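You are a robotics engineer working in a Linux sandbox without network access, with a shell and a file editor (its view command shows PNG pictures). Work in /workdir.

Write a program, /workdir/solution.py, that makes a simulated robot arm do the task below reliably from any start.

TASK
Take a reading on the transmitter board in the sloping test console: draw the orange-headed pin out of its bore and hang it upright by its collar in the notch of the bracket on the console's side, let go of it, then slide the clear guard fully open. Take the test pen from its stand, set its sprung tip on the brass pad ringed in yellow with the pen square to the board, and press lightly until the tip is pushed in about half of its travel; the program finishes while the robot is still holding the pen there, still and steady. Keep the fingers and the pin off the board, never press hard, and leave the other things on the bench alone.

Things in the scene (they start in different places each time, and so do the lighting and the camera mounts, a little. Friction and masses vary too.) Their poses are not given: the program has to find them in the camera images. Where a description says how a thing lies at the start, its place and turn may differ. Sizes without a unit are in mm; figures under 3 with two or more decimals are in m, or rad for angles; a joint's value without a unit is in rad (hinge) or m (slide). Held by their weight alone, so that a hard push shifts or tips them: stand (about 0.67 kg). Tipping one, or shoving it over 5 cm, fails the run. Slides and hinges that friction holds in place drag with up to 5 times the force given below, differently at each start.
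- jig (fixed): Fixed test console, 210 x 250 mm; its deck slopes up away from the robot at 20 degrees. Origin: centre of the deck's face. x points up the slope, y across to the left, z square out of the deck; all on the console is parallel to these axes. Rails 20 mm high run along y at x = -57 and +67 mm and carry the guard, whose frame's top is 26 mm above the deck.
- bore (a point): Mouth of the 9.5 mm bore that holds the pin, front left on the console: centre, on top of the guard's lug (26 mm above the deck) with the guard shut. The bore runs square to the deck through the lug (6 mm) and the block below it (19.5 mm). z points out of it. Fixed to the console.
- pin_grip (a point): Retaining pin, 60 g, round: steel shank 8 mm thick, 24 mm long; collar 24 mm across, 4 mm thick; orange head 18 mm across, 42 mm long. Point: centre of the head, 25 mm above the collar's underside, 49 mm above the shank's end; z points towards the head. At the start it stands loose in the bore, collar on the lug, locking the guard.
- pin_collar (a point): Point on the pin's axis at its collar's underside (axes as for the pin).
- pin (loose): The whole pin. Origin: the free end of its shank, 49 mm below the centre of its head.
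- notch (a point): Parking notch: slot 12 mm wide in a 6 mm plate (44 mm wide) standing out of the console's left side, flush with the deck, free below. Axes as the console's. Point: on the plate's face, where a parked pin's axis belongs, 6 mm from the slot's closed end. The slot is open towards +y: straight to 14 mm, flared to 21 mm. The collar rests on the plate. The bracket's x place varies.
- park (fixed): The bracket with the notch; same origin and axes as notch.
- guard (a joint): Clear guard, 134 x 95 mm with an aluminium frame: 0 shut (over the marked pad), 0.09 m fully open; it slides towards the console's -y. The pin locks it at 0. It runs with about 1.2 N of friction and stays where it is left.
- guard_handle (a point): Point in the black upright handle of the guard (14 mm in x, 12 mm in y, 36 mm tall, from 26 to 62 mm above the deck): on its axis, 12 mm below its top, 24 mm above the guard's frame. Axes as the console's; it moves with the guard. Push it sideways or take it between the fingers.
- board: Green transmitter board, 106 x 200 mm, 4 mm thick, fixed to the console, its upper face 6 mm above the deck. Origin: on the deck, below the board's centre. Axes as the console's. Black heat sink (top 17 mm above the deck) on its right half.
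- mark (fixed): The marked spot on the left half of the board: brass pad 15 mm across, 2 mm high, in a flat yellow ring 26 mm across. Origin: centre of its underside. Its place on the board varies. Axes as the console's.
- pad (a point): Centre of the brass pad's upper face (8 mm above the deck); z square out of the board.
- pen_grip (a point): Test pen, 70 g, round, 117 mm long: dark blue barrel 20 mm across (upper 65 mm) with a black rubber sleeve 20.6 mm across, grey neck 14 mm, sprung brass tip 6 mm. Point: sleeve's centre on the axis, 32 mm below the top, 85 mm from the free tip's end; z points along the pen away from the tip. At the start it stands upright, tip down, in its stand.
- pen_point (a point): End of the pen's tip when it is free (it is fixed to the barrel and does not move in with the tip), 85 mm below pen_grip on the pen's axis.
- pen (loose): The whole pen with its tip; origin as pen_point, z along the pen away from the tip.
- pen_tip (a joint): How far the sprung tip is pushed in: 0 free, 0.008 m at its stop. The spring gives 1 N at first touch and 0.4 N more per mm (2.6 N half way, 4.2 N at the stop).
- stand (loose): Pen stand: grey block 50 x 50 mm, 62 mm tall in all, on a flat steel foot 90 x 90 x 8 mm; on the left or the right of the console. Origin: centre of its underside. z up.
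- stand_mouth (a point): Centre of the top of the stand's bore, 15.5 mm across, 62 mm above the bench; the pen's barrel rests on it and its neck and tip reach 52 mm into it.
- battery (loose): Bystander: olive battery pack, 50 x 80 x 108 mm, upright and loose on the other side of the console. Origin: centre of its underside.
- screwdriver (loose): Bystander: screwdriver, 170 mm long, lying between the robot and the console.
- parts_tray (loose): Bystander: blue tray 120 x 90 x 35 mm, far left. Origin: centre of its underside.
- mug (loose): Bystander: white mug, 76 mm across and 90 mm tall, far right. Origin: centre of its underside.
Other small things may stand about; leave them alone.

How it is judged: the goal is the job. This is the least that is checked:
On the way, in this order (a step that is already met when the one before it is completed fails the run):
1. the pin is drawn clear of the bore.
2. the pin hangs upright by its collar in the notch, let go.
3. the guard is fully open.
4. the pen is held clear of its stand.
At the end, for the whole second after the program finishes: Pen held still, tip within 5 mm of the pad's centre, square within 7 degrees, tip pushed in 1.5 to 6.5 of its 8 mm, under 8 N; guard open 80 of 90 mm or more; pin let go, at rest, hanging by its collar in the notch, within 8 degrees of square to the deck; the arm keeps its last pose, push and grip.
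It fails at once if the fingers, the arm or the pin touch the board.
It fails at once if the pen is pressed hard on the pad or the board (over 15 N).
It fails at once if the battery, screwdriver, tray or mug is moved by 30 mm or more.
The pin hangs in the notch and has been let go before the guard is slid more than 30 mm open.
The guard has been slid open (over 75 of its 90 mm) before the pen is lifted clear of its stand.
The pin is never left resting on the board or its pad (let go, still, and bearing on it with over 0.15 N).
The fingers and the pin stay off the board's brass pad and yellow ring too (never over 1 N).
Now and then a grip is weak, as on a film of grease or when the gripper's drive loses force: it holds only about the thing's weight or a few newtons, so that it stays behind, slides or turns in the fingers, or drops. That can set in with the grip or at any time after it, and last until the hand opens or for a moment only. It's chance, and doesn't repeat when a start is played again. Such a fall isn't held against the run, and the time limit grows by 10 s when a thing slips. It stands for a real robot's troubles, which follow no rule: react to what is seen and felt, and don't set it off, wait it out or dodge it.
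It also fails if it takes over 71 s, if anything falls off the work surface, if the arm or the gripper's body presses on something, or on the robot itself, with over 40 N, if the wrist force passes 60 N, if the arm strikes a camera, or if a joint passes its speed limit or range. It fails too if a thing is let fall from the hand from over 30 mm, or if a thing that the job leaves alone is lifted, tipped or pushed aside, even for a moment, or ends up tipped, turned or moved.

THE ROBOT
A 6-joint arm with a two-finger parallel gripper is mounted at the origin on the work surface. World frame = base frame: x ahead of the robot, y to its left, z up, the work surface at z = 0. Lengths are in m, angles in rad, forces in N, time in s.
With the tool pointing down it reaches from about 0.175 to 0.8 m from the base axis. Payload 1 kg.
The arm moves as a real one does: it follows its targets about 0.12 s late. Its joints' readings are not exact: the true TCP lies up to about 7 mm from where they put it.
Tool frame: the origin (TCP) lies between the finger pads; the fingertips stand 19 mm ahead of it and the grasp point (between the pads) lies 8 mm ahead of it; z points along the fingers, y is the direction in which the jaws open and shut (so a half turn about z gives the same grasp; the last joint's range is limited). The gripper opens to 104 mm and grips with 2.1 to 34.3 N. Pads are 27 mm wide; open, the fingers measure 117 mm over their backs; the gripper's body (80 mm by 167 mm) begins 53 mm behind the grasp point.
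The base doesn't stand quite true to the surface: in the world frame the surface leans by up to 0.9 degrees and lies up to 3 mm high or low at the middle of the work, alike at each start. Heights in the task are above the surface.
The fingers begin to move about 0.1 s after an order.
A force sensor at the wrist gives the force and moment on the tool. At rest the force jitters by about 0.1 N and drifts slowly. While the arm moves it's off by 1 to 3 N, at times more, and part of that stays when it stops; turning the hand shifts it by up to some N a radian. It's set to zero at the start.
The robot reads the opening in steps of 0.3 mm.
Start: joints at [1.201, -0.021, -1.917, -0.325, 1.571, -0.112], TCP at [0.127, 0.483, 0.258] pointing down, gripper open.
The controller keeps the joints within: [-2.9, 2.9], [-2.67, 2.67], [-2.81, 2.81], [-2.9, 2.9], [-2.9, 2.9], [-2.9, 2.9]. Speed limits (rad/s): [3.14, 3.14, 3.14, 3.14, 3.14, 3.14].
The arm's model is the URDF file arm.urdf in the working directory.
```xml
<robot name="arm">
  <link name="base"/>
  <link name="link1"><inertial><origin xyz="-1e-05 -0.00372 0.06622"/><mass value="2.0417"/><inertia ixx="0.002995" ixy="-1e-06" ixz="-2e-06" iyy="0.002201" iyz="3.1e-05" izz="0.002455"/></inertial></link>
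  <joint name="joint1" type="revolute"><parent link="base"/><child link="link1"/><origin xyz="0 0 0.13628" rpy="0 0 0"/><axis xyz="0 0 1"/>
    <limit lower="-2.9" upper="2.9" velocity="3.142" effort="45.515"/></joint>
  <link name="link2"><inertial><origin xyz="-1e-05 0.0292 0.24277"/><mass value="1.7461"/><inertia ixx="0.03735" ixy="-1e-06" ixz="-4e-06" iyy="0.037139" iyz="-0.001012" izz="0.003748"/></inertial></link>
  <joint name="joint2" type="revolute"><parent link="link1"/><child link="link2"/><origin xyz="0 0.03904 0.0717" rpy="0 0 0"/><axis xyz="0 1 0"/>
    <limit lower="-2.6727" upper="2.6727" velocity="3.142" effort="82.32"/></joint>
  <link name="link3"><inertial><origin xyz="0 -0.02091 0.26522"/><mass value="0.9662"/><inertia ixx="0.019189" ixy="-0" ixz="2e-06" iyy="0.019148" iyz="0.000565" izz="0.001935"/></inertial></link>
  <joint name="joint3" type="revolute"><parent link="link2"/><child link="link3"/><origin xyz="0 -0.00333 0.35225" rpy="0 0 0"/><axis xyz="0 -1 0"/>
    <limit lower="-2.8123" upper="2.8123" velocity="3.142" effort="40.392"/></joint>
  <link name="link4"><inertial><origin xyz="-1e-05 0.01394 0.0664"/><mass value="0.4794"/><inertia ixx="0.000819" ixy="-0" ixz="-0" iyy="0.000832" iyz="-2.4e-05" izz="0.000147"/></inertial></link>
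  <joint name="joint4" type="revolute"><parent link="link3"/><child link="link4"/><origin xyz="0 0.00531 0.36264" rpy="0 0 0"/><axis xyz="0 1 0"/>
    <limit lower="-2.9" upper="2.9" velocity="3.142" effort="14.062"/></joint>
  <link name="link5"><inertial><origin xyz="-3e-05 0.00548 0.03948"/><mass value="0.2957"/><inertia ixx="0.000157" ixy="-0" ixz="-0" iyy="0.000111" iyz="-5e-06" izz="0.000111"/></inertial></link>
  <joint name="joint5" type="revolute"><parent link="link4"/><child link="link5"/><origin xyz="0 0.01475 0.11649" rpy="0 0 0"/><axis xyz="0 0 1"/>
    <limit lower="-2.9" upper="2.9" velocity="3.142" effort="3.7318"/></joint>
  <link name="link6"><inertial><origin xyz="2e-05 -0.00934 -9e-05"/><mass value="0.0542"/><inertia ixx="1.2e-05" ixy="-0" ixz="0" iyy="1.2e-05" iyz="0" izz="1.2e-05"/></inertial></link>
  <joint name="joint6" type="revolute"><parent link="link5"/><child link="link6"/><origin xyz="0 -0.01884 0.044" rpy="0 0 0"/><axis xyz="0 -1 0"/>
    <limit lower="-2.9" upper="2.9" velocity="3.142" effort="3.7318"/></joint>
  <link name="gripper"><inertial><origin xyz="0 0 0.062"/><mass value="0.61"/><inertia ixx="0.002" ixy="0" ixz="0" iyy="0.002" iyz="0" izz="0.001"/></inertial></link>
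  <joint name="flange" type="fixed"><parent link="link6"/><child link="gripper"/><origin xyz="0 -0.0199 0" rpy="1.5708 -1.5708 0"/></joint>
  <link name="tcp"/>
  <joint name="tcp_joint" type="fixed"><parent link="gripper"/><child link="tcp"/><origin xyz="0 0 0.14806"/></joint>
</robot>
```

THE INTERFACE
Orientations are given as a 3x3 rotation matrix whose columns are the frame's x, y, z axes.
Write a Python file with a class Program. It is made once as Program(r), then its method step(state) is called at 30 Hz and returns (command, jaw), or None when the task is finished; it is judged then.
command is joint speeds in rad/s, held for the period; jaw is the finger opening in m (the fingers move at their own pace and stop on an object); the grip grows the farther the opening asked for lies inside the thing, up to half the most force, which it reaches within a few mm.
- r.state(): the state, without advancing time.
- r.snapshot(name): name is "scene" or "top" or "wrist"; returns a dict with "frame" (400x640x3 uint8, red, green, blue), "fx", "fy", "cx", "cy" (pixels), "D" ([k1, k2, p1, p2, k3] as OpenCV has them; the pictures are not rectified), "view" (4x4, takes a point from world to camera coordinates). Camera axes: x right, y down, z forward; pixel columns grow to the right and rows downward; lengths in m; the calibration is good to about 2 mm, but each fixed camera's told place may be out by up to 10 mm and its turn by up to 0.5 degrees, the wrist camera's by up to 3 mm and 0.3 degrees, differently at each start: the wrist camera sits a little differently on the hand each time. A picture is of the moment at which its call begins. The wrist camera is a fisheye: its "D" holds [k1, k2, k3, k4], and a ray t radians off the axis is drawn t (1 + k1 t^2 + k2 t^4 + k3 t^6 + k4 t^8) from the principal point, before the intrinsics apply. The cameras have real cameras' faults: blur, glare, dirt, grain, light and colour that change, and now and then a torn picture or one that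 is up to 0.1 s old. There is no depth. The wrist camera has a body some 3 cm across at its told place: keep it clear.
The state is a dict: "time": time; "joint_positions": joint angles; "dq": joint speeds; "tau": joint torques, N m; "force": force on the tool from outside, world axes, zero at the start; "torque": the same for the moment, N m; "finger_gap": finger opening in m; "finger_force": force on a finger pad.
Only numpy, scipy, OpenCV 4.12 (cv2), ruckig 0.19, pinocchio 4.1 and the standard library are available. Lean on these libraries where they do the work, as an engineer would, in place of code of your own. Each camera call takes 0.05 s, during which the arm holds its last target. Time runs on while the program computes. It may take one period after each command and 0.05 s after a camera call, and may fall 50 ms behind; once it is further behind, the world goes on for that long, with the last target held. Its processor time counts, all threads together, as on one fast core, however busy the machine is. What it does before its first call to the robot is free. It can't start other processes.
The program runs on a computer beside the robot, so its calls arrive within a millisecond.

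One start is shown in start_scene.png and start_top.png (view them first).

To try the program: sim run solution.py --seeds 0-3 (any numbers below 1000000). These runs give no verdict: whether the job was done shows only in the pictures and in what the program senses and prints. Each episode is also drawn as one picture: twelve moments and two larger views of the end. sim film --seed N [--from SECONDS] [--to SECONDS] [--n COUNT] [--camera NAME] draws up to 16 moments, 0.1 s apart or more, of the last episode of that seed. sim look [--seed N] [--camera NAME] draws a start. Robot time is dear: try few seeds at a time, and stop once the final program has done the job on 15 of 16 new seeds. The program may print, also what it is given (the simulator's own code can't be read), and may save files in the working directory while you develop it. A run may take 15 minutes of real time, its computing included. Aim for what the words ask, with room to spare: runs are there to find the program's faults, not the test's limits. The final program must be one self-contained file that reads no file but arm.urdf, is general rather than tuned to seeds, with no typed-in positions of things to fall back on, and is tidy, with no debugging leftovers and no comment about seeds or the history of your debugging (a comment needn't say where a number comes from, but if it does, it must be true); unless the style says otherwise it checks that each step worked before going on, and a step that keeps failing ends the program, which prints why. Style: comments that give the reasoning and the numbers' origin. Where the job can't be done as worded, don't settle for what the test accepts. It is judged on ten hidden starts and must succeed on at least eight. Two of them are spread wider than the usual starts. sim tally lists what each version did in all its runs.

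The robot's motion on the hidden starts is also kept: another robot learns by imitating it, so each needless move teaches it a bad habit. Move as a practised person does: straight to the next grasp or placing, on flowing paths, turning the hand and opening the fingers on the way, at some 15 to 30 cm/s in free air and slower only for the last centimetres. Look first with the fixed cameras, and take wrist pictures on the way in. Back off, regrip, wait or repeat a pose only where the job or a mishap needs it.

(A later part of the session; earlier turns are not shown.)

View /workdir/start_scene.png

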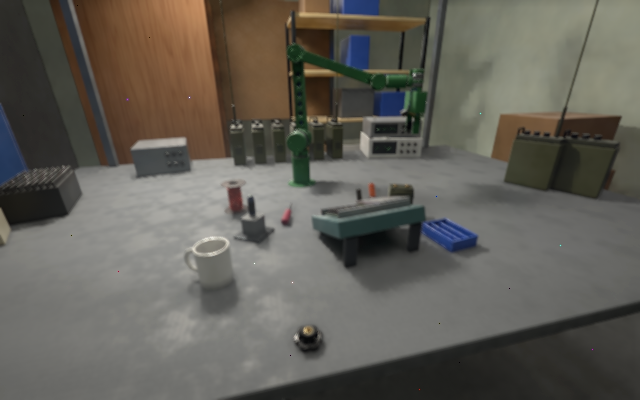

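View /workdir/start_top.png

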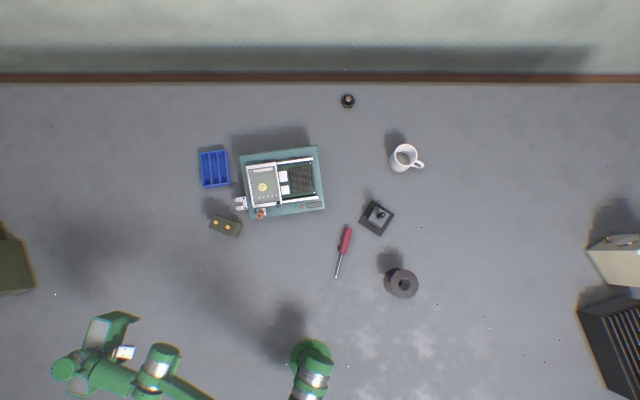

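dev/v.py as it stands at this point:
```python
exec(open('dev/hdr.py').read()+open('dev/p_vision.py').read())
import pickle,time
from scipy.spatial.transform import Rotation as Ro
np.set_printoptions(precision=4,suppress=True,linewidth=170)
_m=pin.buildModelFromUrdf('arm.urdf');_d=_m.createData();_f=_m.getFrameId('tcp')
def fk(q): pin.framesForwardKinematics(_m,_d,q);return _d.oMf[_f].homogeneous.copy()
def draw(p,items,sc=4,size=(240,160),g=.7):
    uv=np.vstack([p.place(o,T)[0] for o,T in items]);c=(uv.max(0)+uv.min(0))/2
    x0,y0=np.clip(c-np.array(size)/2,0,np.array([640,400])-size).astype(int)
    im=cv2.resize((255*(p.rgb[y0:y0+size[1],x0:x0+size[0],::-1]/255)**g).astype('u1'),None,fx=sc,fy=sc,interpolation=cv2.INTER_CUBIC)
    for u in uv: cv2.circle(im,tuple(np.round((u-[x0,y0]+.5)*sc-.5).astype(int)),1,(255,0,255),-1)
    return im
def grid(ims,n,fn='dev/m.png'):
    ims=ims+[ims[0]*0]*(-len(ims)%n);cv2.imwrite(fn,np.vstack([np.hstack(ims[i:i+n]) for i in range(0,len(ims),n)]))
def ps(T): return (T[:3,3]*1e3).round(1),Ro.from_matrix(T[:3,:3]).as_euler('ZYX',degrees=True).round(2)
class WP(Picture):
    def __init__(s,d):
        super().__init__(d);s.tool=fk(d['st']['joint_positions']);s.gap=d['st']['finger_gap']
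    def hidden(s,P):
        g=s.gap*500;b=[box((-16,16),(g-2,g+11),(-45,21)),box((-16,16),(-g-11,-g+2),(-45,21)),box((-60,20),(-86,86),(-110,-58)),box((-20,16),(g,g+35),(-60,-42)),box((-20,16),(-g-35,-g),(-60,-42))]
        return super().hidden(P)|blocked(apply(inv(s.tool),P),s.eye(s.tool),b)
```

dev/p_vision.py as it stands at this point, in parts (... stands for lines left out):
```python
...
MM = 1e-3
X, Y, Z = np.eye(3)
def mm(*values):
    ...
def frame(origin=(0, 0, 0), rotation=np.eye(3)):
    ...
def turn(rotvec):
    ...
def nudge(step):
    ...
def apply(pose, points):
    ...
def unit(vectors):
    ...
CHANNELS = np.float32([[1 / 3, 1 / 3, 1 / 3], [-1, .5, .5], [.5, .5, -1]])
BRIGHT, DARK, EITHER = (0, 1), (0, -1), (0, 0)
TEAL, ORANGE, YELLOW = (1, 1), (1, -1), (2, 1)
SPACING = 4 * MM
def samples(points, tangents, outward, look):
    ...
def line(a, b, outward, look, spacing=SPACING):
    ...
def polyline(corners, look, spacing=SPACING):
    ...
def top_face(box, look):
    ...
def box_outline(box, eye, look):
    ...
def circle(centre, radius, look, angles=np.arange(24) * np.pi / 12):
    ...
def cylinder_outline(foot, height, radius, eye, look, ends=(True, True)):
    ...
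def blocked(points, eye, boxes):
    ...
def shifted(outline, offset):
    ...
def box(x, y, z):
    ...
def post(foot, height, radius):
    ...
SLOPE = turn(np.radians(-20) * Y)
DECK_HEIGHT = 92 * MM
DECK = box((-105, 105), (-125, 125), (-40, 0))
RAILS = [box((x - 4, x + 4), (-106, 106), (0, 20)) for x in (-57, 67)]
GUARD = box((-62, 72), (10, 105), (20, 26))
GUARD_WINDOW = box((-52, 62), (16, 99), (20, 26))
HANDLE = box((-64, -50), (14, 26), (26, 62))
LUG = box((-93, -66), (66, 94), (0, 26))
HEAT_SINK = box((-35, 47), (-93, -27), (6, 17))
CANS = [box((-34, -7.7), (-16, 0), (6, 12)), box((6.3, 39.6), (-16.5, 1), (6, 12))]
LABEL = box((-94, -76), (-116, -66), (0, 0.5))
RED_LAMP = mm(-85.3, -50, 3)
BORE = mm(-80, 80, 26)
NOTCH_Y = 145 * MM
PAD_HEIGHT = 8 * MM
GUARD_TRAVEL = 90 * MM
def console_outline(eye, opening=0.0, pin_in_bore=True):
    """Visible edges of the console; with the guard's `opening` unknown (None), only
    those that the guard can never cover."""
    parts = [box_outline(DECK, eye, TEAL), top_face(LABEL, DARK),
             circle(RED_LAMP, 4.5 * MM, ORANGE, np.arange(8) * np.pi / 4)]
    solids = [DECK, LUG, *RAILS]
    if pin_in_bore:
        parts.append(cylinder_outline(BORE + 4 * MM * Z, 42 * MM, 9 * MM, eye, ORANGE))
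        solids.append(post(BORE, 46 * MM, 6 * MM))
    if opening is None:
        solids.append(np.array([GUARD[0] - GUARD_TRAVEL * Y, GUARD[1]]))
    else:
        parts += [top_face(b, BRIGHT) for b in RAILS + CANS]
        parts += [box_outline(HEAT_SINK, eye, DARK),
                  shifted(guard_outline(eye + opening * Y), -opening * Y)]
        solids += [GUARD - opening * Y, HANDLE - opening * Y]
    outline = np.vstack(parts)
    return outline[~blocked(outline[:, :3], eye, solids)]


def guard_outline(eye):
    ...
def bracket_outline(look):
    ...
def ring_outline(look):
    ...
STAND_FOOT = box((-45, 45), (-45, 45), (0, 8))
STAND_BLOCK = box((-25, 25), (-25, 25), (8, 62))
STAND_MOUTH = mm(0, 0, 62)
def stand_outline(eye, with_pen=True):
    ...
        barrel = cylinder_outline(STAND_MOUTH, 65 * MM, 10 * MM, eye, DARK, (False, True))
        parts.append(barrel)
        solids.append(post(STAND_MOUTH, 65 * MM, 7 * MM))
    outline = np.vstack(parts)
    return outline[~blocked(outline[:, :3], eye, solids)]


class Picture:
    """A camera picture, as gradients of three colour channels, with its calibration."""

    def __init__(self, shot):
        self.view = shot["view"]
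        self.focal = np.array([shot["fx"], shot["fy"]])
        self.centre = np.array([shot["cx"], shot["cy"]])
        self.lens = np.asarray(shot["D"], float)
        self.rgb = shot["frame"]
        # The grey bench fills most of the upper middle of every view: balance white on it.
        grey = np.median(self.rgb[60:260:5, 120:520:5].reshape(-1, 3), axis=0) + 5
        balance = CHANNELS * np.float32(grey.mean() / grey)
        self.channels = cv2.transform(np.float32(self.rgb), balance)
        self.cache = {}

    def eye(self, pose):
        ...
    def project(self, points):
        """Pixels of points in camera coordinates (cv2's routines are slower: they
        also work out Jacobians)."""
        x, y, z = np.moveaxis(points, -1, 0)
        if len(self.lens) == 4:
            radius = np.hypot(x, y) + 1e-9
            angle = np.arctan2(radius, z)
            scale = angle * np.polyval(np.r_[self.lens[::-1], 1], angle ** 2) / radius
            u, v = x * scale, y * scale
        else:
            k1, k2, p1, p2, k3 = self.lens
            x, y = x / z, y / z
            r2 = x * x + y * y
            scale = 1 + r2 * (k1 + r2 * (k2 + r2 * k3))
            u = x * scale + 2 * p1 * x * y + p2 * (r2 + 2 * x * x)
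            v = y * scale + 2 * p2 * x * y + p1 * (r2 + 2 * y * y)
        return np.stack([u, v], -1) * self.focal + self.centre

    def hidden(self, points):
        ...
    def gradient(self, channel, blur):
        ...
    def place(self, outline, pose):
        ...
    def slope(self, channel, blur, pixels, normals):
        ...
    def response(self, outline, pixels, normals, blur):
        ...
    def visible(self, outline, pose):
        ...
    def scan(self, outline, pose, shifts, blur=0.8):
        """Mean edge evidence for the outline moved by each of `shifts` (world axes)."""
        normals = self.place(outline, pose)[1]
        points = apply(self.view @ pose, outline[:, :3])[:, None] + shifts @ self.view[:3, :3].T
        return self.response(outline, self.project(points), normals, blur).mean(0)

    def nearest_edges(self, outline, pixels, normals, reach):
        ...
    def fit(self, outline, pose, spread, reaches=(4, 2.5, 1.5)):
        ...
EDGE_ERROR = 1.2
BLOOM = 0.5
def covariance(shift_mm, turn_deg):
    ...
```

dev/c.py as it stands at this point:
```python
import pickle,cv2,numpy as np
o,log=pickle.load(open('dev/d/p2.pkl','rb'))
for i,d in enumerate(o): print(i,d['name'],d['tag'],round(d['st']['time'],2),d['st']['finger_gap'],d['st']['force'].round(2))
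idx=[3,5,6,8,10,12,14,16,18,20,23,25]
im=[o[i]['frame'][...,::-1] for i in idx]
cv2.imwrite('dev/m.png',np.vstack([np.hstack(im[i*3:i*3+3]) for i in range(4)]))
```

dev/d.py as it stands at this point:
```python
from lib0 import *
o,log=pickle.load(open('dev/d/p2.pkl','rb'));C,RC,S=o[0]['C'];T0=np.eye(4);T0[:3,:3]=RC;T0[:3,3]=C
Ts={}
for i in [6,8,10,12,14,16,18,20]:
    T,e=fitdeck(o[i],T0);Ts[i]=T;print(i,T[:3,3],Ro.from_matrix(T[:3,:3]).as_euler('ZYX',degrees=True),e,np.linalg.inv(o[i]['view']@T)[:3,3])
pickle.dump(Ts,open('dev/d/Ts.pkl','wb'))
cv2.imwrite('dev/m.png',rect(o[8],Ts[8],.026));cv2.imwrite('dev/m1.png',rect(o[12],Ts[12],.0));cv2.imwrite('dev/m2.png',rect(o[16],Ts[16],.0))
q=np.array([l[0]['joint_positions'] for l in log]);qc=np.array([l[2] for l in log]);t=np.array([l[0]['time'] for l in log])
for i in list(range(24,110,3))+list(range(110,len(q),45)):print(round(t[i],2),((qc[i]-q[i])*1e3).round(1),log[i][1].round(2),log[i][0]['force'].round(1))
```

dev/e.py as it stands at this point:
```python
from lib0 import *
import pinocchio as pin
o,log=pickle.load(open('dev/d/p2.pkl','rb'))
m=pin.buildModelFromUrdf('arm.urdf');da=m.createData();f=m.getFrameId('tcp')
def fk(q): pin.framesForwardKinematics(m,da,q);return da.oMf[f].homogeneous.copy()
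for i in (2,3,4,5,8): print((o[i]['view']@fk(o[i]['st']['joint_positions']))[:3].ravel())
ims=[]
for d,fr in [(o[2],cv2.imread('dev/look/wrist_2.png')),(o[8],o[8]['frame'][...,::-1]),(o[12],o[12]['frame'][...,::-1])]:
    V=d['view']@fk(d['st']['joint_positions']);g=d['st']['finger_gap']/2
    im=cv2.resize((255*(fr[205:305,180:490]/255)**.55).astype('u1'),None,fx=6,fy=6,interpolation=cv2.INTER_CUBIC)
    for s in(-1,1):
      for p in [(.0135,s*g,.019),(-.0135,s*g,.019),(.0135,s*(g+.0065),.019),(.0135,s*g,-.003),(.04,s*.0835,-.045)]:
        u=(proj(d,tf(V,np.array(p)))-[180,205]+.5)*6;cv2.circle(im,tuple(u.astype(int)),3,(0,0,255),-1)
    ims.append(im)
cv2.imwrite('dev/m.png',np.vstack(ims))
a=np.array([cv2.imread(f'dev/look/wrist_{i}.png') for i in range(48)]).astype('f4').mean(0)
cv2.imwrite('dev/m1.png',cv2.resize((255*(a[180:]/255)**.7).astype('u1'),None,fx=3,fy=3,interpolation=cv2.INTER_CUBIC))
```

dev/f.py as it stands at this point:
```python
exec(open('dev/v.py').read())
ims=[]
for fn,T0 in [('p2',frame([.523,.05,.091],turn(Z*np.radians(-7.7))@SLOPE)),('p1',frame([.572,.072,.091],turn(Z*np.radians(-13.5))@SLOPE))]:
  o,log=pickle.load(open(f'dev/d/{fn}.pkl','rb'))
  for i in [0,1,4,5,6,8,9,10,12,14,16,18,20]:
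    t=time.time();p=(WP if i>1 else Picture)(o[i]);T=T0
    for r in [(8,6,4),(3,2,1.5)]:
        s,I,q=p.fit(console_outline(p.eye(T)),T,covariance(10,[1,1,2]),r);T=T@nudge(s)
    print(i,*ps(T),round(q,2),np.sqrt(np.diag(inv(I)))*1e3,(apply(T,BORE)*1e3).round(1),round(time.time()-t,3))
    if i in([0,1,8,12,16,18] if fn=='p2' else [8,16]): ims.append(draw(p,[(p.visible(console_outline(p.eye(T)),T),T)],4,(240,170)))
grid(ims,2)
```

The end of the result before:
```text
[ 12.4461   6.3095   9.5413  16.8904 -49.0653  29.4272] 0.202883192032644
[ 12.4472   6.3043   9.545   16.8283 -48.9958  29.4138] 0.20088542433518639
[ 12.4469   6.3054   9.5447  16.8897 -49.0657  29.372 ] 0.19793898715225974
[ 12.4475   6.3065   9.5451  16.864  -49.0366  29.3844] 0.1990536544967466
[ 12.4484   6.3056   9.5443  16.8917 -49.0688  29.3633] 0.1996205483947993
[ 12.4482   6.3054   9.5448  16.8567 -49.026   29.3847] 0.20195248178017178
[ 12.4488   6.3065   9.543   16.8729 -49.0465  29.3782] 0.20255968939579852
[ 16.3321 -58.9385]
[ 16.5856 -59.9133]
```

```bash
cd /workdir; python - <<'E'
s=open('dev/p_vision.py').read()
s=s.replace('''    if opening is None:
        solids''','''    if eye[2] < 0.2 * norm(eye):  # seen from behind, the deck's fittings merge: use its back
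        back = line(mm(105, -125, 0), mm(105, 125, 0), Z, EITHER)
        parts += [back, box_outline(HANDLE, eye, DARK)] + [box_outline(b, eye, DARK) for b in LEGS]
        solids += [GUARD, *LEGS]
    elif opening is None:
        solids''') if 0 else s
s=s.replace('''class Picture:''','''def hand_outline(gap):
    """The fingers and the front edge of the gripper's body, in the tool frame; measured in
    wrist pictures at several openings."""
    parts = [line(mm(16.5, -45, -59.5), mm(16.5, 45, -59.5), X, DARK)]
    for side in (-1, 1):
        def at(x, y, z):
            return mm(x, side * y, z) + side * gap / 2 * Y
        parts += [line(a, b, outward, DARK, SPACING / 2) for a, b, outward in [
            (at(12.2, 0, 17.5), at(-12.2, 0, 17.5), -side * Y),  # the pad's end
            (at(-12.2, 0, 17.5), at(-12.5, 0, -22), -side * Y),  # its far edge
            (at(12.2, 0, 17.5), at(12.2, 3, 17.5), X),
            (at(-12.5, 0, -22), at(-12.5, 3, -22), -X),
            (at(12.4, 6.3, 17), at(12.4, 9.5, -34), side * Y),  # the finger's back
            (at(16.9, 14, -49), at(16.9, 28, -49), X)]]  # its slide block
    return np.vstack(parts)


class Picture:''')
s=s.replace('''        points = apply(self.view @ pose, outline[:, :3])[:, None] + shifts @ self.view[:3, :3].T
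''','''        points = (np.float32(apply(self.view @ pose, outline[:, :3]))[:, None]
                  + np.float32(shifts @ self.view[:3, :3].T))
''').replace('np.array([shot["fx"], shot["fy"]])','np.float32([shot["fx"], shot["fy"]])').replace('np.array([shot["cx"], shot["cy"]])','np.float32([shot["cx"], shot["cy"]])').replace('np.asarray(shot["D"], float)','np.float32(shot["D"])')
s=s.replace("""            scale = angle * np.polyval(np.r_[self.lens[::-1], 1], angle ** 2) / radius
""","""            k1, k2, k3, k4 = self.lens
            a2 = angle * angle
            scale = angle * (1 + a2 * (k1 + a2 * (k2 + a2 * (k3 + a2 * k4)))) / radius
""")
s+='''

def grid(xs, ys):
    return np.stack(np.meshgrid(xs, ys, [0.0], indexing="ij"), -1).reshape(-1, 3)


def search(picture, outline_for, lie, yaws, cell, allowed):
    """Find a thing anywhere within the arm's reach. `lie` is its pose at the origin.

    The bench is scanned in tiles, as the outline depends on the direction of view; the
    best few hits are then fitted. Returns the pose and its share of matched edges."""
    hits = []
    tile = np.arange(-0.15 + cell / 2, 0.15, cell)
    for centre in grid([0.35, 0.65], [-0.3, 0, 0.3]):
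        shifts = grid(tile, tile)
        shifts = shifts[allowed(centre + shifts) & ~picture.hidden(centre + shifts + lie[:3, 3])]
        for yaw in np.radians(yaws) if len(shifts) else []:
            pose = frame(centre, turn(yaw * Z)) @ lie
            outline = outline_for(picture.eye(pose))
            scores = picture.scan(outline[::len(outline) // 60 + 1], pose, shifts, blur=1.5)
            hits.append((scores.max(), frame(shifts[scores.argmax()]) @ pose))
    results = [(lie, 0.0)]
    up = lie[2, :3]
    upright = block_diag(np.eye(3) * 0.015 ** 2 - np.outer(up, up) * 0.014 ** 2,
                         np.eye(3) * 0.01 ** 2 + np.outer(up, up) * 0.1 ** 2)
    for _, pose in sorted(hits, key=lambda hit: -hit[0])[:5]:
        step, _, share = picture.fit(outline_for(picture.eye(pose)), pose, upright, (4, 3, 2, 1.5))
        results.append((pose @ nudge(step), share))
    return max(results, key=lambda result: result[1])


def find_console(picture):
    # Its deck faces the robot, give or take 35 degrees.
    return search(picture, console_outline, frame(DECK_HEIGHT * Z, SLOPE), range(-35, 36, 7), 0.012,
                  lambda p: (p[:, 0] > 0.35) & (abs(p[:, 1]) < 0.3))


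def find_stand(picture, console):
    # It is square, so a quarter turn covers every way it can stand.
    return search(picture, stand_outline, frame(), range(0, 90, 15), 0.008,
                  lambda p: (abs(apply(inv(console), p)[:, 1]) > 0.15) & (norm(p, axis=1) < 0.8))
'''
open('dev/p_vision.py','w').write(s)
E
cat > dev/k.py <<'E'
exec(open('dev/v.py').read())
o,log=pickle.load(open(f'dev/d/p2.pkl','rb'))
ims=[];R=[]
for i in range(48):
    d=dict(o[0]);d['frame']=cv2.imread(f'dev/look/top_{i}.png')[...,::-1].copy();p=Picture(d);t=time.time()
    T,q=find_console(p);t1=time.time();S,qs=find_stand(p,T);t2=time.time()
    xs=np.arange(-100,100,1.)*MM;B=T@frame(mm(0,145,0));sc=p.scan(bracket_outline(EITHER),B,xs[:,None]*T[:3,0]);xb=xs[sc.argmax()]
    g=grid(np.arange(-45,55,1.)*MM,np.arange(10,100,1.)*MM);s2=p.scan(ring_outline(YELLOW),T@frame(mm(0,0,8)),g@T[:3,:3].T);pd=g[s2.argmax()]
    print(i,*ps(T),round(q,2),'|',ps(S)[0],round(qs,2),(apply(inv(T),S[:3,3]+.127*Z)*1e3).round(),'|',round(xb*1e3),sc.max().round(2),np.sort(sc[abs(xs-xb)>.008])[-1].round(2),pd[:2]*1e3,s2.max().round(2),round(t1-t,2),round(t2-t1,2))
    ims.append(draw(p,[(console_outline(p.eye(T))[::3],T),(stand_outline(p.eye(S))[::2],S),(bracket_outline(EITHER)[::4],B@frame(xb*X))],2,(240,130)))
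grid_(ims[:24],4);grid_(ims[24:],4,'dev/m1.png')
E
sed -i 's/^def grid(ims/def grid_(ims/' dev/v.py; python dev/k.py
cat > dev/l.py <<'E'
exec(open('dev/v.py').read())
o,log=pickle.load(open(f'dev/d/p2.pkl','rb'));R=[]
for i in range(48):
    d=dict(o[2]);d['frame']=cv2.imread(f'dev/look/wrist_{i}.png')[...,::-1].copy();p=Picture(d);T=fk(d['st']['joint_positions'])
    s,I,q=p.fit(hand_outline(.1038),T,covariance(2,.2),(7,4,2.5,1.5));R.append(s);print(i,(-s*1e3).round(1),round(q,2))
print(np.mean(R,0)*1e3,np.std(R,0)*1e3,np.sqrt(np.diag(inv(I+inv(covariance(2,.2)))))*1e3)
E
python dev/l.py
```

View /workdir/dev/m.png

```text
0 [574.9  98.9 103.4] [-17.01 -19.36   0.05] 0.63 | [ 415.4 -193.3    1.6] 0.77 [ -55. -326.   46.] | -33 0.82 0.4 [-16.  76.] 0.86 0.46 0.16
1 [588.7 106.3  90.7] [ 15.73 -19.7    0.31] 0.62 | [ 437.2 -237.4    2.5] 0.85 [-212. -289.  119.] | -33 0.93 0.39 [ 7. 54.] 0.96 0.44 0.16
2 [620.6 -36.9  87.9] [-16.11 -19.67   0.46] 0.75 | [503.5 284.5  -0.2] 0.52 [-177.  277.  102.] | -49 0.76 0.42 [-9. 57.] 0.95 0.45 0.16
3 [ 665.4 -128.4   98.8] [  0.96 -20.76   0.18] 0.74 | [586.3 212.2   1.3] 0.56 [-58. 342.  53.] | -19 0.67 0.4 [ 6. 57.] 0.99 0.44 0.16
4 [580.2 -80.3  82.9] [-16.19 -19.61  -0.08] 0.64 | [ 385.2 -375.6    0.2] 0.69 [ -84. -338.   76.] | -14 0.81 0.4 [ 4. 57.] 0.98 0.46 0.17
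5 [618.8  39.4  99. ] [ -7.84 -19.49   0.49] 0.69 | [487.2 338.    1.4] 0.75 [-151.  279.   82.] | -63 0.84 0.43 [-6. 57.] 0.98 0.44 0.16
6 [665.3 100.8  98. ] [ -5.7  -19.49   0.05] 0.65 | [554.6 430.6   1.2] 0.82 [-125.  317.   76.] | -24 0.88 0.43 [20. 41.] 0.94 0.45 0.17
7 [653.8 -81.4 104.9] [-11.81 -19.74   0.09] 0.74 | [520.3 201.3   2.2] 0.78 [-169.  250.   86.] | -17 0.67 0.37 [-5. 50.] 0.96 0.44 0.16
8 [549.9  56.   96.5] [  7.49 -19.63   0.16] 0.7 | [ 420.6 -268.3    1. ] 0.79 [-150. -304.   88.] | -58 0.75 0.4 [-5. 49.] 0.98 0.49 0.16
9 [537.8  22.8  88.3] [ 10.16 -19.25   0.24] 0.69 | [ 368.5 -259.3    0.9] 0.9 [-191. -247.  110.] | -63 0.57 0.36 [-11.  40.] 0.66 0.46 0.16
10 [632.  -17.1  85.4] [-14.28 -19.56   0.59] 0.63 | [ 433.7 -275.5    0.5] 0.66 [-107. -298.   86.] | -38 0.92 0.38 [ 0. 63.] 0.96 0.45 0.16
11 [569.8 229.6  91.2] [-21.47 -20.     0.08] 0.12 | [ 255.1 -294.2   -0.1] 0.37 [ -83. -603.   69.] | -17 0.38 0.37 [-24.  99.] 0.27 0.46 0.16
12 [624.   55.7 100.4] [-12.48 -20.08   0.3 ] 0.72 | [508.  334.2   2. ] 0.77 [-153.  247.   85.] | -11 0.82 0.41 [ 7. 45.] 0.98 0.44 0.16
13 [532.   59.1  91.5] [ -8.36 -19.81   0.23] 0.71 | [ 390.7 -269.4    1.6] 0.84 [ -74. -345.   67.] | -9 0.78 0.42 [17. 44.] 0.97 0.45 0.16
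14 [667.4 -47.5 108. ] [ 10.48 -20.63   0.31] 0.67 | [516.6 274.8   2. ] 0.7 [-77. 345.  49.] | -37 0.86 0.39 [-13.  66.] 0.96 0.44 0.16
15 [576.9 -97.4  93. ] [-17.16 -19.59  -0.18] 0.72 | [ 420.7 -396.2    0.1] 0.56 [ -46. -332.   52.] | -37 0.82 0.43 [19. 62.] 0.98 0.46 0.16
16 [587.   55.1  91.6] [ -4.7  -19.43  -0.71] 0.73 | [ 443.2 -253.6    0.9] 0.66 [ -99. -320.   69.] | -63 0.81 0.47 [12. 47.] 0.95 0.45 0.16
17 [581.8  -1.9  96.4] [ -6.34 -19.19   0.14] 0.71 | [451.9 314.3   1.2] 0.58 [-144.  300.   83.] | -20 0.87 0.38 [10. 43.] 0.98 0.48 0.16
18 [654.2  56.6  93. ] [-16.43 -19.57  -0.24] 0.61 | [564.7 329.6   0.2] 0.72 [-142.  236.   88.] | -36 0.77 0.42 [15. 76.] 0.51 0.45 0.16
19 [578.3 -59.7  91.7] [-15.89 -19.77   0.11] 0.73 | [ 452.  -369.8    0.8] 0.55 [ -22. -333.   47.] | -46 0.83 0.46 [ 2. 56.] 1.0 0.45 0.17
20 [569.7  52.4  91.8] [ -0.27 -19.73   0.29] 0.65 | [ 437.1 -256.4    1.2] 0.6 [-111. -309.   80.] | -23 0.8 0.43 [-5. 53.] 1.01 0.47 0.17
21 [617.9  12.1 102.9] [-14.52 -20.     0.31] 0.7 | [483.  319.7   0.7] 0.57 [-187.  264.   93.] | -6 0.63 0.39 [12. 81.] 0.94 0.52 0.19
22 [634.9  93.9 110. ] [  5.05 -19.74  -0.12] 0.7 | [491.4 431.2   0.2] 0.58 [-101.  349.   55.] | -62 0.77 0.44 [-14.  60.] 0.94 0.54 0.2
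23 [591.7 -77.5  87.4] [-15.4  -19.69   0.09] 0.73 | [441.3 218.4   1.2] 0.81 [-197.  246.  113.] | -21 0.65 0.49 [-2. 43.] 0.97 0.51 0.17
24 [572.9 -85.7  95.5] [ -1.96 -20.07   0.35] 0.77 | [ 430.8 -390.4    1.7] 0.87 [-112. -309.   78.] | -20 0.79 0.42 [ 1. 77.] 0.96 0.47 0.17
25 [557.9  64.6  85.5] [ -3.55 -19.71  -0.04] 0.68 | [ 438.  -206.9    2.1] 0.81 [ -82. -278.   76.] | -57 0.71 0.44 [21. 55.] 0.97 0.46 0.17
26 [543.2  49.8  88.7] [  5.12 -19.99   0.29] 0.48 | [403.2 368.3   0.8] 0.78 [-91. 330.  73.] | -32 0.94 0.4 [-1. 78.] 0.86 0.46 0.17
27 [709.5  85.4  96.3] [ -8.18 -19.94   0.11] 0.67 | [558.9 401.9   0.7] 0.61 [-172.  292.   95.] | -47 0.62 0.41 [-9. 74.] 0.92 0.47 0.17
28 [530.7 110.8  86.5] [-17.1  -19.67  -0.15] 0.65 | [ 370.2 -233.2    0.7] 0.79 [ -35. -376.   55.] | -32 0.72 0.46 [16. 73.] 1.0 0.47 0.17
29 [645.7   6.6 110.5] [ -7.36 -20.48   0.04] 0.73 | [545.4 294.6   0.6] 0.55 [-122.  273.   64.] | -62 0.66 0.46 [ 9. 78.] 0.94 0.47 0.17
30 [512.5 -72.6 100.3] [  4.15 -19.2   -0.04] 0.73 | [387.5 245.4   2. ] 0.9 [-87. 326.  61.] | -41 0.88 0.45 [11. 76.] 0.98 0.46 0.16
31 [674.6 -77.2  83.1] [ -3.5  -19.88   0.15] 0.71 | [516.7 250.6   0.9] 0.73 [-152.  318.  102.] | -7 0.85 0.4 [25. 68.] 0.93 0.44 0.17
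32 [613.7 -36.4 109.4] [ -5.53 -20.4    0.18] 0.75 | [ 481.1 -361.3    1.8] 0.75 [ -88. -336.   54.] | -15 0.78 0.4 [ 7. 64.] 0.98 0.45 0.16
33 [614.3  34.2 107.5] [-10.02 -19.31  -0.53] 0.65 | [ 477.5 -279.7    1.9] 0.65 [ -69. -333.   44.] | -52 0.9 0.39 [-12.  46.] 0.93 0.45 0.16
34 [516.3  48.8  84.5] [  3.2  -19.69   0.14] 0.69 | [ 398.1 -257.6    1. ] 0.68 [-113. -299.   87.] | -34 0.81 0.41 [12. 71.] 0.93 0.45 0.16
35 [586.6 -88.4 106.6] [ 15.48 -19.45   0.01] 0.64 | [ 470.  -410.8    0. ] 0.63 [-180. -279.   85.] | -17 0.94 0.4 [-9. 79.] 0.95 0.46 0.16
36 [676.1  27.7 107.8] [ -5.35 -19.96   0.17] 0.66 | [ 541.2 -254.8    0.5] 0.54 [ -95. -294.   56.] | -50 0.62 0.43 [ 0. 67.] 0.96 0.45 0.18
37 [707.   17.6 100.8] [  7.01 -19.82   0.09] 0.7 | [567.2 300.3   1.7] 0.62 [-89. 298.  61.] | -55 0.8 0.41 [13. 50.] 0.93 0.45 0.17
38 [ 660.  -133.9  101.9] [  2.77 -20.29  -0.03] 0.71 | [ 501.1 -402.3    0.9] 0.52 [-152. -260.   84.] | -39 0.89 0.44 [-13.  70.] 0.97 0.45 0.16
39 [694.  -74.9  90.9] [ -7.2  -19.91   0.23] 0.68 | [ 572.9 -386.6   -0.7] 0.58 [ -64. -324.   62.] | -9 0.84 0.45 [11. 48.] 1.0 0.45 0.16
40 [556.9 -37.4  89.7] [-15.06 -19.44   0.08] 0.66 | [ 422.  -366.3    1.6] 0.78 [ -29. -353.   52.] | -29 0.92 0.41 [-11.  65.] 0.97 0.46 0.17
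41 [723.   43.5 111.4] [ 10.24 -19.79  -0.45] 0.69 | [ 568.2 -293.1    1. ] 0.58 [-194. -304.   85.] | -46 0.87 0.42 [19. 54.] 0.96 0.45 0.16
42 [575.5  62.  101.8] [  4.08 -19.42   0.01] 0.66 | [428.  373.2   1.4] 0.63 [-109.  321.   67.] | -57 0.79 0.45 [21. 67.] 0.99 0.45 0.16
43 [686.8 -74.5 110.3] [ 10.28 -19.47   0.1 ] 0.76 | [ 557.  -348.3    3.1] 0.83 [-160. -246.   78.] | -40 0.79 0.42 [22. 50.] 0.96 0.45 0.16
44 [573.2  48.   95.2] [ 16.95 -20.03   0.1 ] 0.74 | [ 471.4 -251.3    1.7] 0.86 [-162. -256.   95.] | -23 0.73 0.43 [ 2. 77.] 0.95 0.47 0.16
45 [653.9  49.4 101.9] [ 10.42 -19.44   0.16] 0.62 | [545.  354.2   2.4] 0.64 [-40. 320.  42.] | -40 0.84 0.44 [22. 68.] 0.64 0.49 0.17
46 [629.9  89.2  91.6] [  4.21 -19.46   0.12] 0.65 | [ 461.3 -190.6    1.6] 0.89 [-166. -266.   98.] | -34 0.92 0.41 [ 6. 72.] 0.94 0.46 0.16
47 [603.1 -72.4 110. ] [-12.8  -20.53   0.11] 0.74 | [454.7 211.2   0.2] 0.72 [-188.  244.   88.] | -34 0.81 0.42 [17. 62.] 0.98 0.44 0.16
0 [ 2.4 -1.7  0.8 -2.2  0.3  1.8] 0.92
1 [ 2.   1.3  0.5 -0.6  0.4  0.3] 0.98
2 [ 3.2 -1.  -0.4  1.4  0.4 -1.6] 0.9
3 [ 0.7 -0.7  1.1 -0.3  0.7  0.1] 0.98
4 [ 0.3 -0.8 -2.7 -0.9  1.5  0.7] 0.96
5 [-1.  -1.4 -1.9 -0.   1.4  0.1] 0.96
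6 [ 0.9 -1.6  2.1 -1.  -0.   0.9] 0.98
7 [ 0.9  0.   0.5 -0.2  0.9  0.2] 0.98
8 [ 1.6  0.4  0.6  1.1  0.2 -0.8] 0.97
9 [ 0.9 -1.9  0.8 -0.2 -0.3  0.3] 0.97
10 [ 2.7  1.1 -1.4 -0.8  0.6  0.6] 0.98
11 [ 3.3 -1.6 -0.8  0.9  0.3 -0.5] 0.97
12 [-0.2 -0.4  1.7 -0.3  0.1  0.3] 0.98
13 [ 1.  -2.2  1.3  0.4 -0.1 -0. ] 0.95
14 [ 2.1 -1.4  0.6 -0.  -0.3 -0.1] 0.98
15 [ 0.4  2.1  1.5 -0.6  0.6  0.2] 0.98
16 [ 2.4 -0.2  1.7  0.6 -0.2 -0.5] 0.98
17 [-0.7 -0.1  1.4  0.7  0.6 -0.2] 0.93
18 [ 2.6 -1.1  2.2  0.4 -0.7 -0.3] 0.98
19 [ 1.7  0.9  0.1  0.6 -0.7 -0.7] 0.97
20 [ 0.7 -0.8  0.9 -0.5  0.8  0.4] 0.98
21 [-0.  -0.8  0.6  0.6  0.7 -0.3] 0.97
22 [ 2.1 -1.  -0.9 -0.5  0.5  0.4] 0.98
23 [ 1.5 -0.9  2.5  1.1  0.1 -0.7] 0.97
24 [-1.3  1.5 -1.4 -0.5  1.4  0.5] 0.96
25 [ 2.2  1.2  0.5 -1.2 -0.5  0.9] 0.98
26 [ 3.2  0.   0.8 -0.3 -0.1 -0.1] 0.97
27 [ 0.7 -2.5 -1.   0.4  0.4 -0. ] 0.97
28 [-0.4  0.6 -1.2  0.4  0.3 -0.5] 0.97
29 [ 2.4 -1.   1.6 -1.2 -0.   1. ] 0.97
30 [ 2.6 -0.7 -1.1 -1.  -0.7  0.7] 0.97
31 [-0.6 -2.8 -0.1  1.3  0.5 -0.6] 0.93
32 [ 0.8 -0.2  0.9  0.4  0.4 -0.6] 0.98
33 [-1.7 -0.7 -0.9  0.3  1.  -0.2] 0.94
34 [ 2.6  0.5  0.6  0.6 -0.2 -0.2] 0.97
35 [ 2.8 -1.3 -2.  -1.5  0.8  0.9] 0.98
36 [ 0.7 -1.8 -1.5 -0.4  0.   0.3] 0.94
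37 [ 1.9  0.  -2.   0.4  0.9 -0.2] 0.97
38 [ 2.3 -1.1  0.9  0.2  0.  -0.1] 0.98
39 [-0.3 -2.  -0.4 -0.6  1.1  0.8] 0.96
40 [ 1.6  1.2 -2.7 -0.7  1.9  0.5] 0.98
41 [-0.8 -0.7  1.8  0.6  0.8 -0. ] 0.96
42 [ 1.2  0.5  0.3 -0.4 -0.2  0.3] 0.98
43 [-1.1 -0.6  0.3  0.4  0.3 -0.1] 0.93
44 [ 1.2  1.3  1.6  0.4  1.  -0.5] 0.97
45 [ 2.4 -0.5 -0.8  0.5  0.1 -0.3] 0.97
46 [-1.  -0.6 -0.  -0.8 -0.3  0.9] 0.95
47 [-0.1 -0.2 -2.4  1.   1.8 -0.7] 0.95
[-1.0948  0.4944 -0.0982  0.0419 -0.3868 -0.0681] [1.3472 1.105  1.3487 0.7763 0.6203 0.6025] [0.1859 0.1569 0.3733 2.9098 3.1292 2.8557]
```

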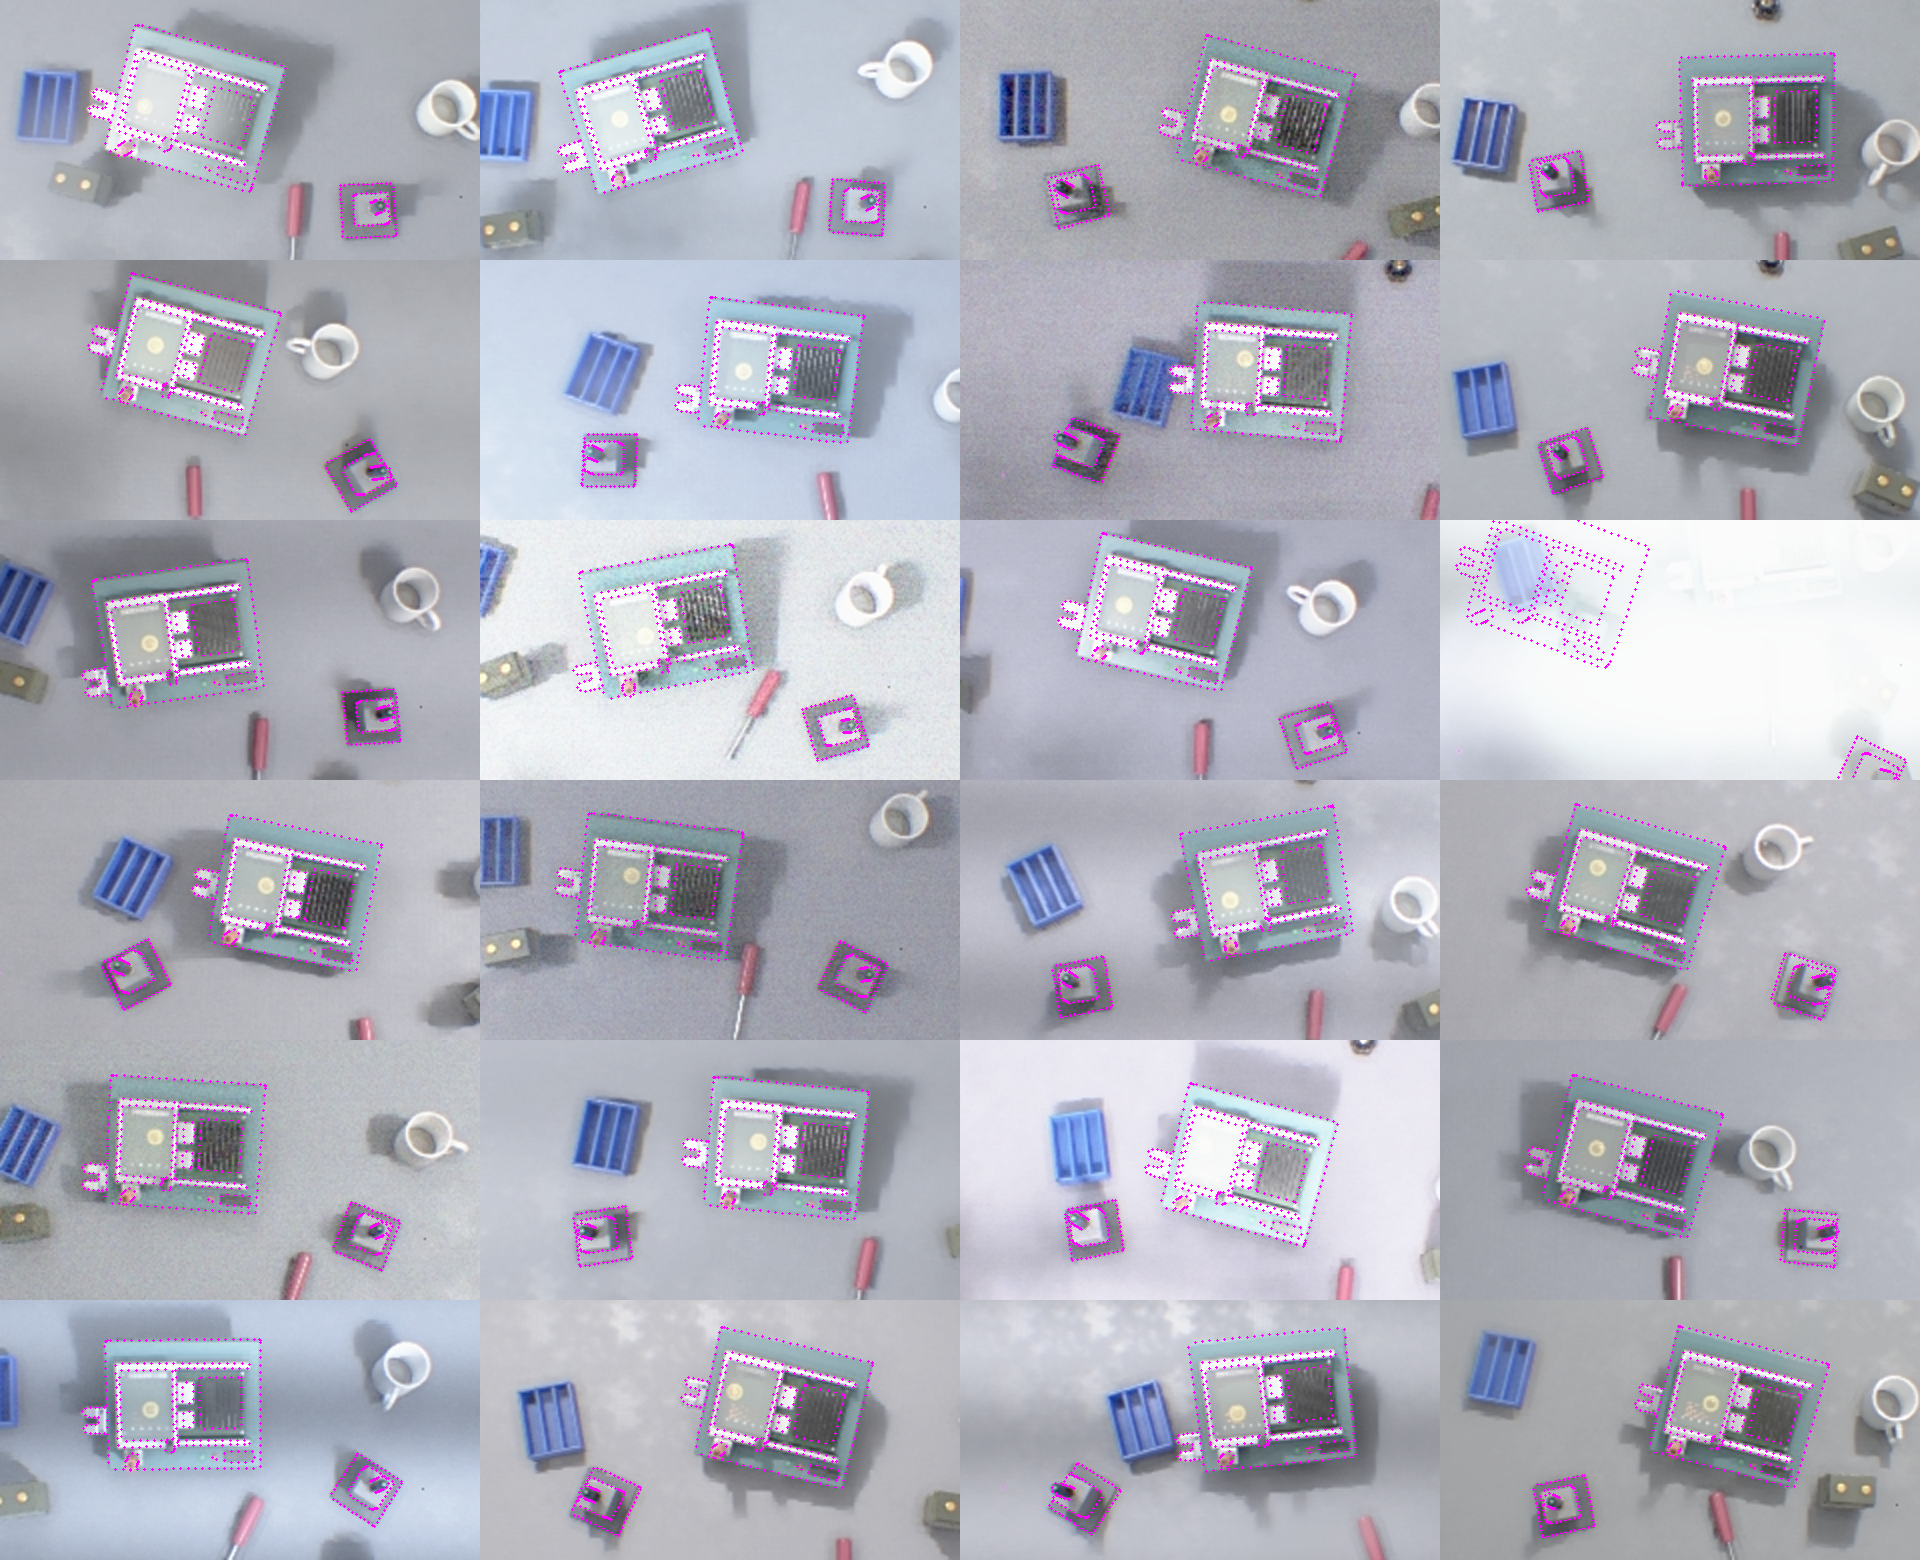

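```bash
cd /workdir; cat > dev/n.py <<'E'
exec(open('dev/v.py').read())
for fn in ['p1','p2']:
  o,log=pickle.load(open(f'dev/d/{fn}.pkl','rb'))
  q=np.array([l[0]['joint_positions'] for l in log]);qc=np.array([l[2] for l in log]);t=np.array([l[0]['time'] for l in log])
  for i in list(range(0,12,1 if fn=='p2' else 4))+[np.searchsorted(t,d['st']['time'])-1 for d in o[7:27:2]]:print(round(t[i],2),((qc[i]-q[i])*1e3).round(2),(log[i][0]['dq']).round(3),log[i][0]['force'].round(2),log[i][0]['torque'].round(3))
g=np.array([l[0]['finger_gap'] for l in log]);j=np.array([l[3] for l in log]);i=np.argmax(j<.1);print(g[i-1:i+30])
# lag fit
off=(qc-q)[80]
best=[]
for dl in np.arange(0,.12,.005):
  for tau in np.arange(.005,.12,.005):
    tt=np.arange(4.9,12,.002);k=np.searchsorted(t,tt-dl)-1;u=qc[k,0]+(qc[k+1,0]-qc[k,0])*np.clip((tt-dl-t[k])*30,0,1)
    from scipy.signal import lfilter
    a=np.exp(-.002/tau);y=lfilter([1-a],[1,-a],u-u[0])+u[0];m=(t>5)&(t<11.9)
    best.append((np.std(np.interp(t[m],tt,y)-q[m,0]),dl,tau))
print(sorted(best)[:3])
E
python dev/n.py
```

```text
0.0 [0. 0. 0. 0. 0. 0.] [ 0.    -0.001 -0.001 -0.001 -0.001 -0.   ] [0. 0. 0.] [-0.    -0.001  0.   ]
0.28 [-1.75 -0.04 -0.57 -1.07 -0.37  1.33] [-0.001 -0.     0.001  0.    -0.001 -0.   ] [ 0.06 -0.19  0.06] [-0.003 -0.001 -0.003]
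0.42 [-10.82  -0.36  -3.91  -3.49  -6.08   6.69] [-0.026 -0.002  0.001 -0.052  0.001  0.048] [-0.72  0.06 -0.11] [ 0.012  0.031 -0.003]
2.9 [-1.91  0.07 -0.09  5.09 -1.82 -0.6 ] [ 0. -0. -0.  0. -0.  0.] [ 1.5  -1.86  0.44] [-0.039  0.103 -0.034]
4.63 [-2.15  0.14 -0.18  5.22 -1.68 -0.14] [0.    0.    0.    0.    0.    0.001] [ 1.33 -1.65  0.47] [-0.036  0.105 -0.036]
6.37 [-2.23  0.03 -0.09  5.14 -1.8   0.58] [ 0.001 -0.    -0.001  0.    -0.001  0.   ] [ 1.24 -1.69  0.5 ] [-0.035  0.096 -0.031]
8.1 [-2.21  0.02 -0.07  5.11 -1.85 -0.01] [ 0.001 -0.     0.     0.    -0.     0.   ] [ 1.6  -1.38  0.64] [-0.033  0.092 -0.034]
9.83 [-0.24  0.12  0.1   5.1  -1.03 -1.17] [-0.006 -0.001 -0.001 -0.002 -0.006 -0.01 ] [ 1.31 -2.14  0.75] [-0.066  0.093 -0.054]
11.57 [ 0.88  0.01 -0.27  5.09 -0.9  -0.31] [ 0.006 -0.001 -0.004 -0.001  0.008 -0.001] [ 1.33 -1.92  0.64] [-0.08   0.087 -0.043]
14.1 [-2.21 -0.09  0.17  5.09 -1.68  0.14] [-0.    -0.001  0.001 -0.     0.001  0.002] [-0.78 -2.92  0.38] [-0.085  0.184 -0.065]
16.63 [-2.03  0.18 -0.3   5.14 -1.8  -0.14] [ 0.001  0.001 -0.001  0.001 -0.     0.001] [ 0.78 -1.71  1.49] [ 0.05   0.324 -0.055]
19.18 [-2.36 -0.19  0.33  5.07 -3.02 -0.12] [-0.001 -0.002  0.002 -0.    -0.005  0.   ] [ 1.23 -1.53  0.24] [-0.088 -0.059 -0.013]
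20.92 [-1.94  0.15 -0.21  5.19 -1.71 -0.12] [-0.     0.001  0.    -0.     0.001  0.   ] [ 1.2  -1.18  0.07] [-0.064 -0.061 -0.016]
0.0 [0. 0. 0. 0. 0. 0.] [ 0.     0.     0.    -0.001 -0.    -0.001] [0. 0. 0.] [ 0.    -0.002 -0.006]
0.18 [-0.03  0.02 -0.05 -0.02  0.    0.02] [-0.    -0.     0.    -0.001  0.001  0.   ] [ 0.05 -0.03  0.01] [ 0.001 -0.004 -0.001]
0.22 [-0.24 -0.03 -0.16 -0.15 -0.03  0.13] [ 0.001  0.001 -0.     0.    -0.001  0.   ] [ 0.07  0.13 -0.01] [ 0.002 -0.002  0.005]
0.25 [-0.8  -0.17 -0.44 -0.49 -0.1   0.42] [-0.    -0.001 -0.     0.001 -0.    -0.   ] [-0.1   0.05  0.03] [-0.005 -0.004 -0.   ]
0.28 [-1.86 -0.41 -0.98 -1.12 -0.26  0.97] [ 0.001 -0.002 -0.001  0.     0.     0.   ] [ 0.11 -0.11  0.12] [ 0.002 -0.013 -0.004]
0.32 [-3.47 -0.78 -1.81 -1.79 -0.69  1.86] [-0.006 -0.003  0.    -0.024  0.014 -0.001] [ 0.3  -0.08 -0.4 ] [-0.001  0.007  0.005]
0.35 [-5.55 -1.25 -3.06 -2.12 -1.8   2.71] [-0.015 -0.007  0.    -0.04   0.032  0.017] [ 0.1  -0.07 -0.22] [0.002 0.004 0.008]
0.38 [-8.2  -1.79 -4.73 -2.74 -3.59  3.72] [-0.024 -0.012 -0.001 -0.043  0.047  0.025] [ 0.09 -0.28 -0.18] [-0.007  0.001  0.007]
0.42 [-11.55  -2.45  -6.84  -3.62  -5.17   4.9 ] [-0.025 -0.017 -0.008 -0.068 -0.043  0.036] [-0.12  0.23  0.36] [ 0.003  0.027 -0.   ]
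0.45 [-15.79  -3.09  -8.9   -4.53  -4.89   6.33] [-0.037 -0.026 -0.031 -0.069 -0.013  0.044] [0.32 0.21 0.29] [ 0.004 -0.003  0.011]
0.48 [-20.66  -3.81 -10.63  -5.97  -5.83   7.98] [-0.075 -0.034 -0.06  -0.073  0.081  0.04 ] [-0.7   0.41  0.28] [0.003 0.016 0.008]
0.52 [-24.07  -4.63 -12.09  -7.72  -5.62  10.33] [-0.154 -0.037 -0.08  -0.091 -0.098  0.056] [ 0.13  0.94 -0.03] [-0.004  0.002  0.002]
2.9 [-2.02  0.06 -0.1   5.08 -1.83 -0.64] [-0.     0.     0.001 -0.001 -0.001 -0.   ] [0.59 0.91 0.15] [-0.003  0.152 -0.023]
4.63 [-2.14  0.15 -0.18  5.2  -1.67 -0.17] [-0.     0.001 -0.    -0.001 -0.    -0.001] [ 0.56  0.9  -0.03] [ 0.008  0.149 -0.019]
6.37 [-2.2   0.03 -0.09  5.13 -1.84  0.48] [-0.001 -0.     0.001  0.    -0.    -0.   ] [0.36 0.86 0.09] [ 0.011  0.143 -0.025]
8.1 [-2.09  0.03 -0.05  5.15 -1.6  -0.06] [-0.     0.     0.001  0.    -0.     0.   ] [ 0.51  0.69 -0.  ] [ 0.003  0.14  -0.027]
9.83 [ 0.86  0.07  0.07  5.09  1.73 -1.02] [ 0.001 -0.     0.002  0.001  0.017  0.   ] [0.69 0.44 0.11] [-0.047  0.157 -0.028]
11.57 [ 1.02  0.04 -0.29  5.05 -1.03 -0.18] [ 0.008 -0.002 -0.005 -0.002 -0.048 -0.011] [ 0.32  0.58 -0.35] [-0.028  0.133 -0.018]
14.1 [-2.17 -0.06 -0.03  5.15 -1.66  0.13] [-0.    -0.001 -0.     0.     0.001  0.002] [ 1.04  0.11 -0.06] [-0.019  0.166 -0.037]
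16.63 [-2.04  0.15 -0.1   5.11 -1.78 -0.14] [ 0.001  0.     0.    -0.001 -0.    -0.   ] [ 0.37  0.8  -0.48] [ 0.024  0.324 -0.016]
19.18 [-2.49 -0.17  0.29  5.08 -3.   -0.11] [ 0.    -0.002  0.002 -0.    -0.005 -0.001] [ 0.88  0.55 -0.23] [-0.023 -0.024 -0.015]
20.92 [-1.97  0.15 -0.21  5.19 -1.71 -0.11] [ 0.     0.     0.     0.001  0.    -0.   ] [ 0.88  0.49 -0.26] [-0.02  -0.016 -0.017]
[0.1038 0.1038 0.1038 0.1038 0.1038 0.1003 0.0941 0.0861 0.0772 0.0681 0.0586 0.0498 0.0449 0.0425 0.0412 0.0406 0.0403 0.0401 0.0401 0.0401 0.0401 0.0401 0.0401 0.0401
 0.0401 0.0401 0.0401 0.0401 0.0401 0.0401 0.0401]
[(np.float64(0.001338180947380471), np.float64(0.1), np.float64(0.005)), (np.float64(0.0013433161722121566), np.float64(0.095), np.float64(0.01)), (np.float64(0.0013517532713840626), np.float64(0.09), np.float64(0.015))]
```

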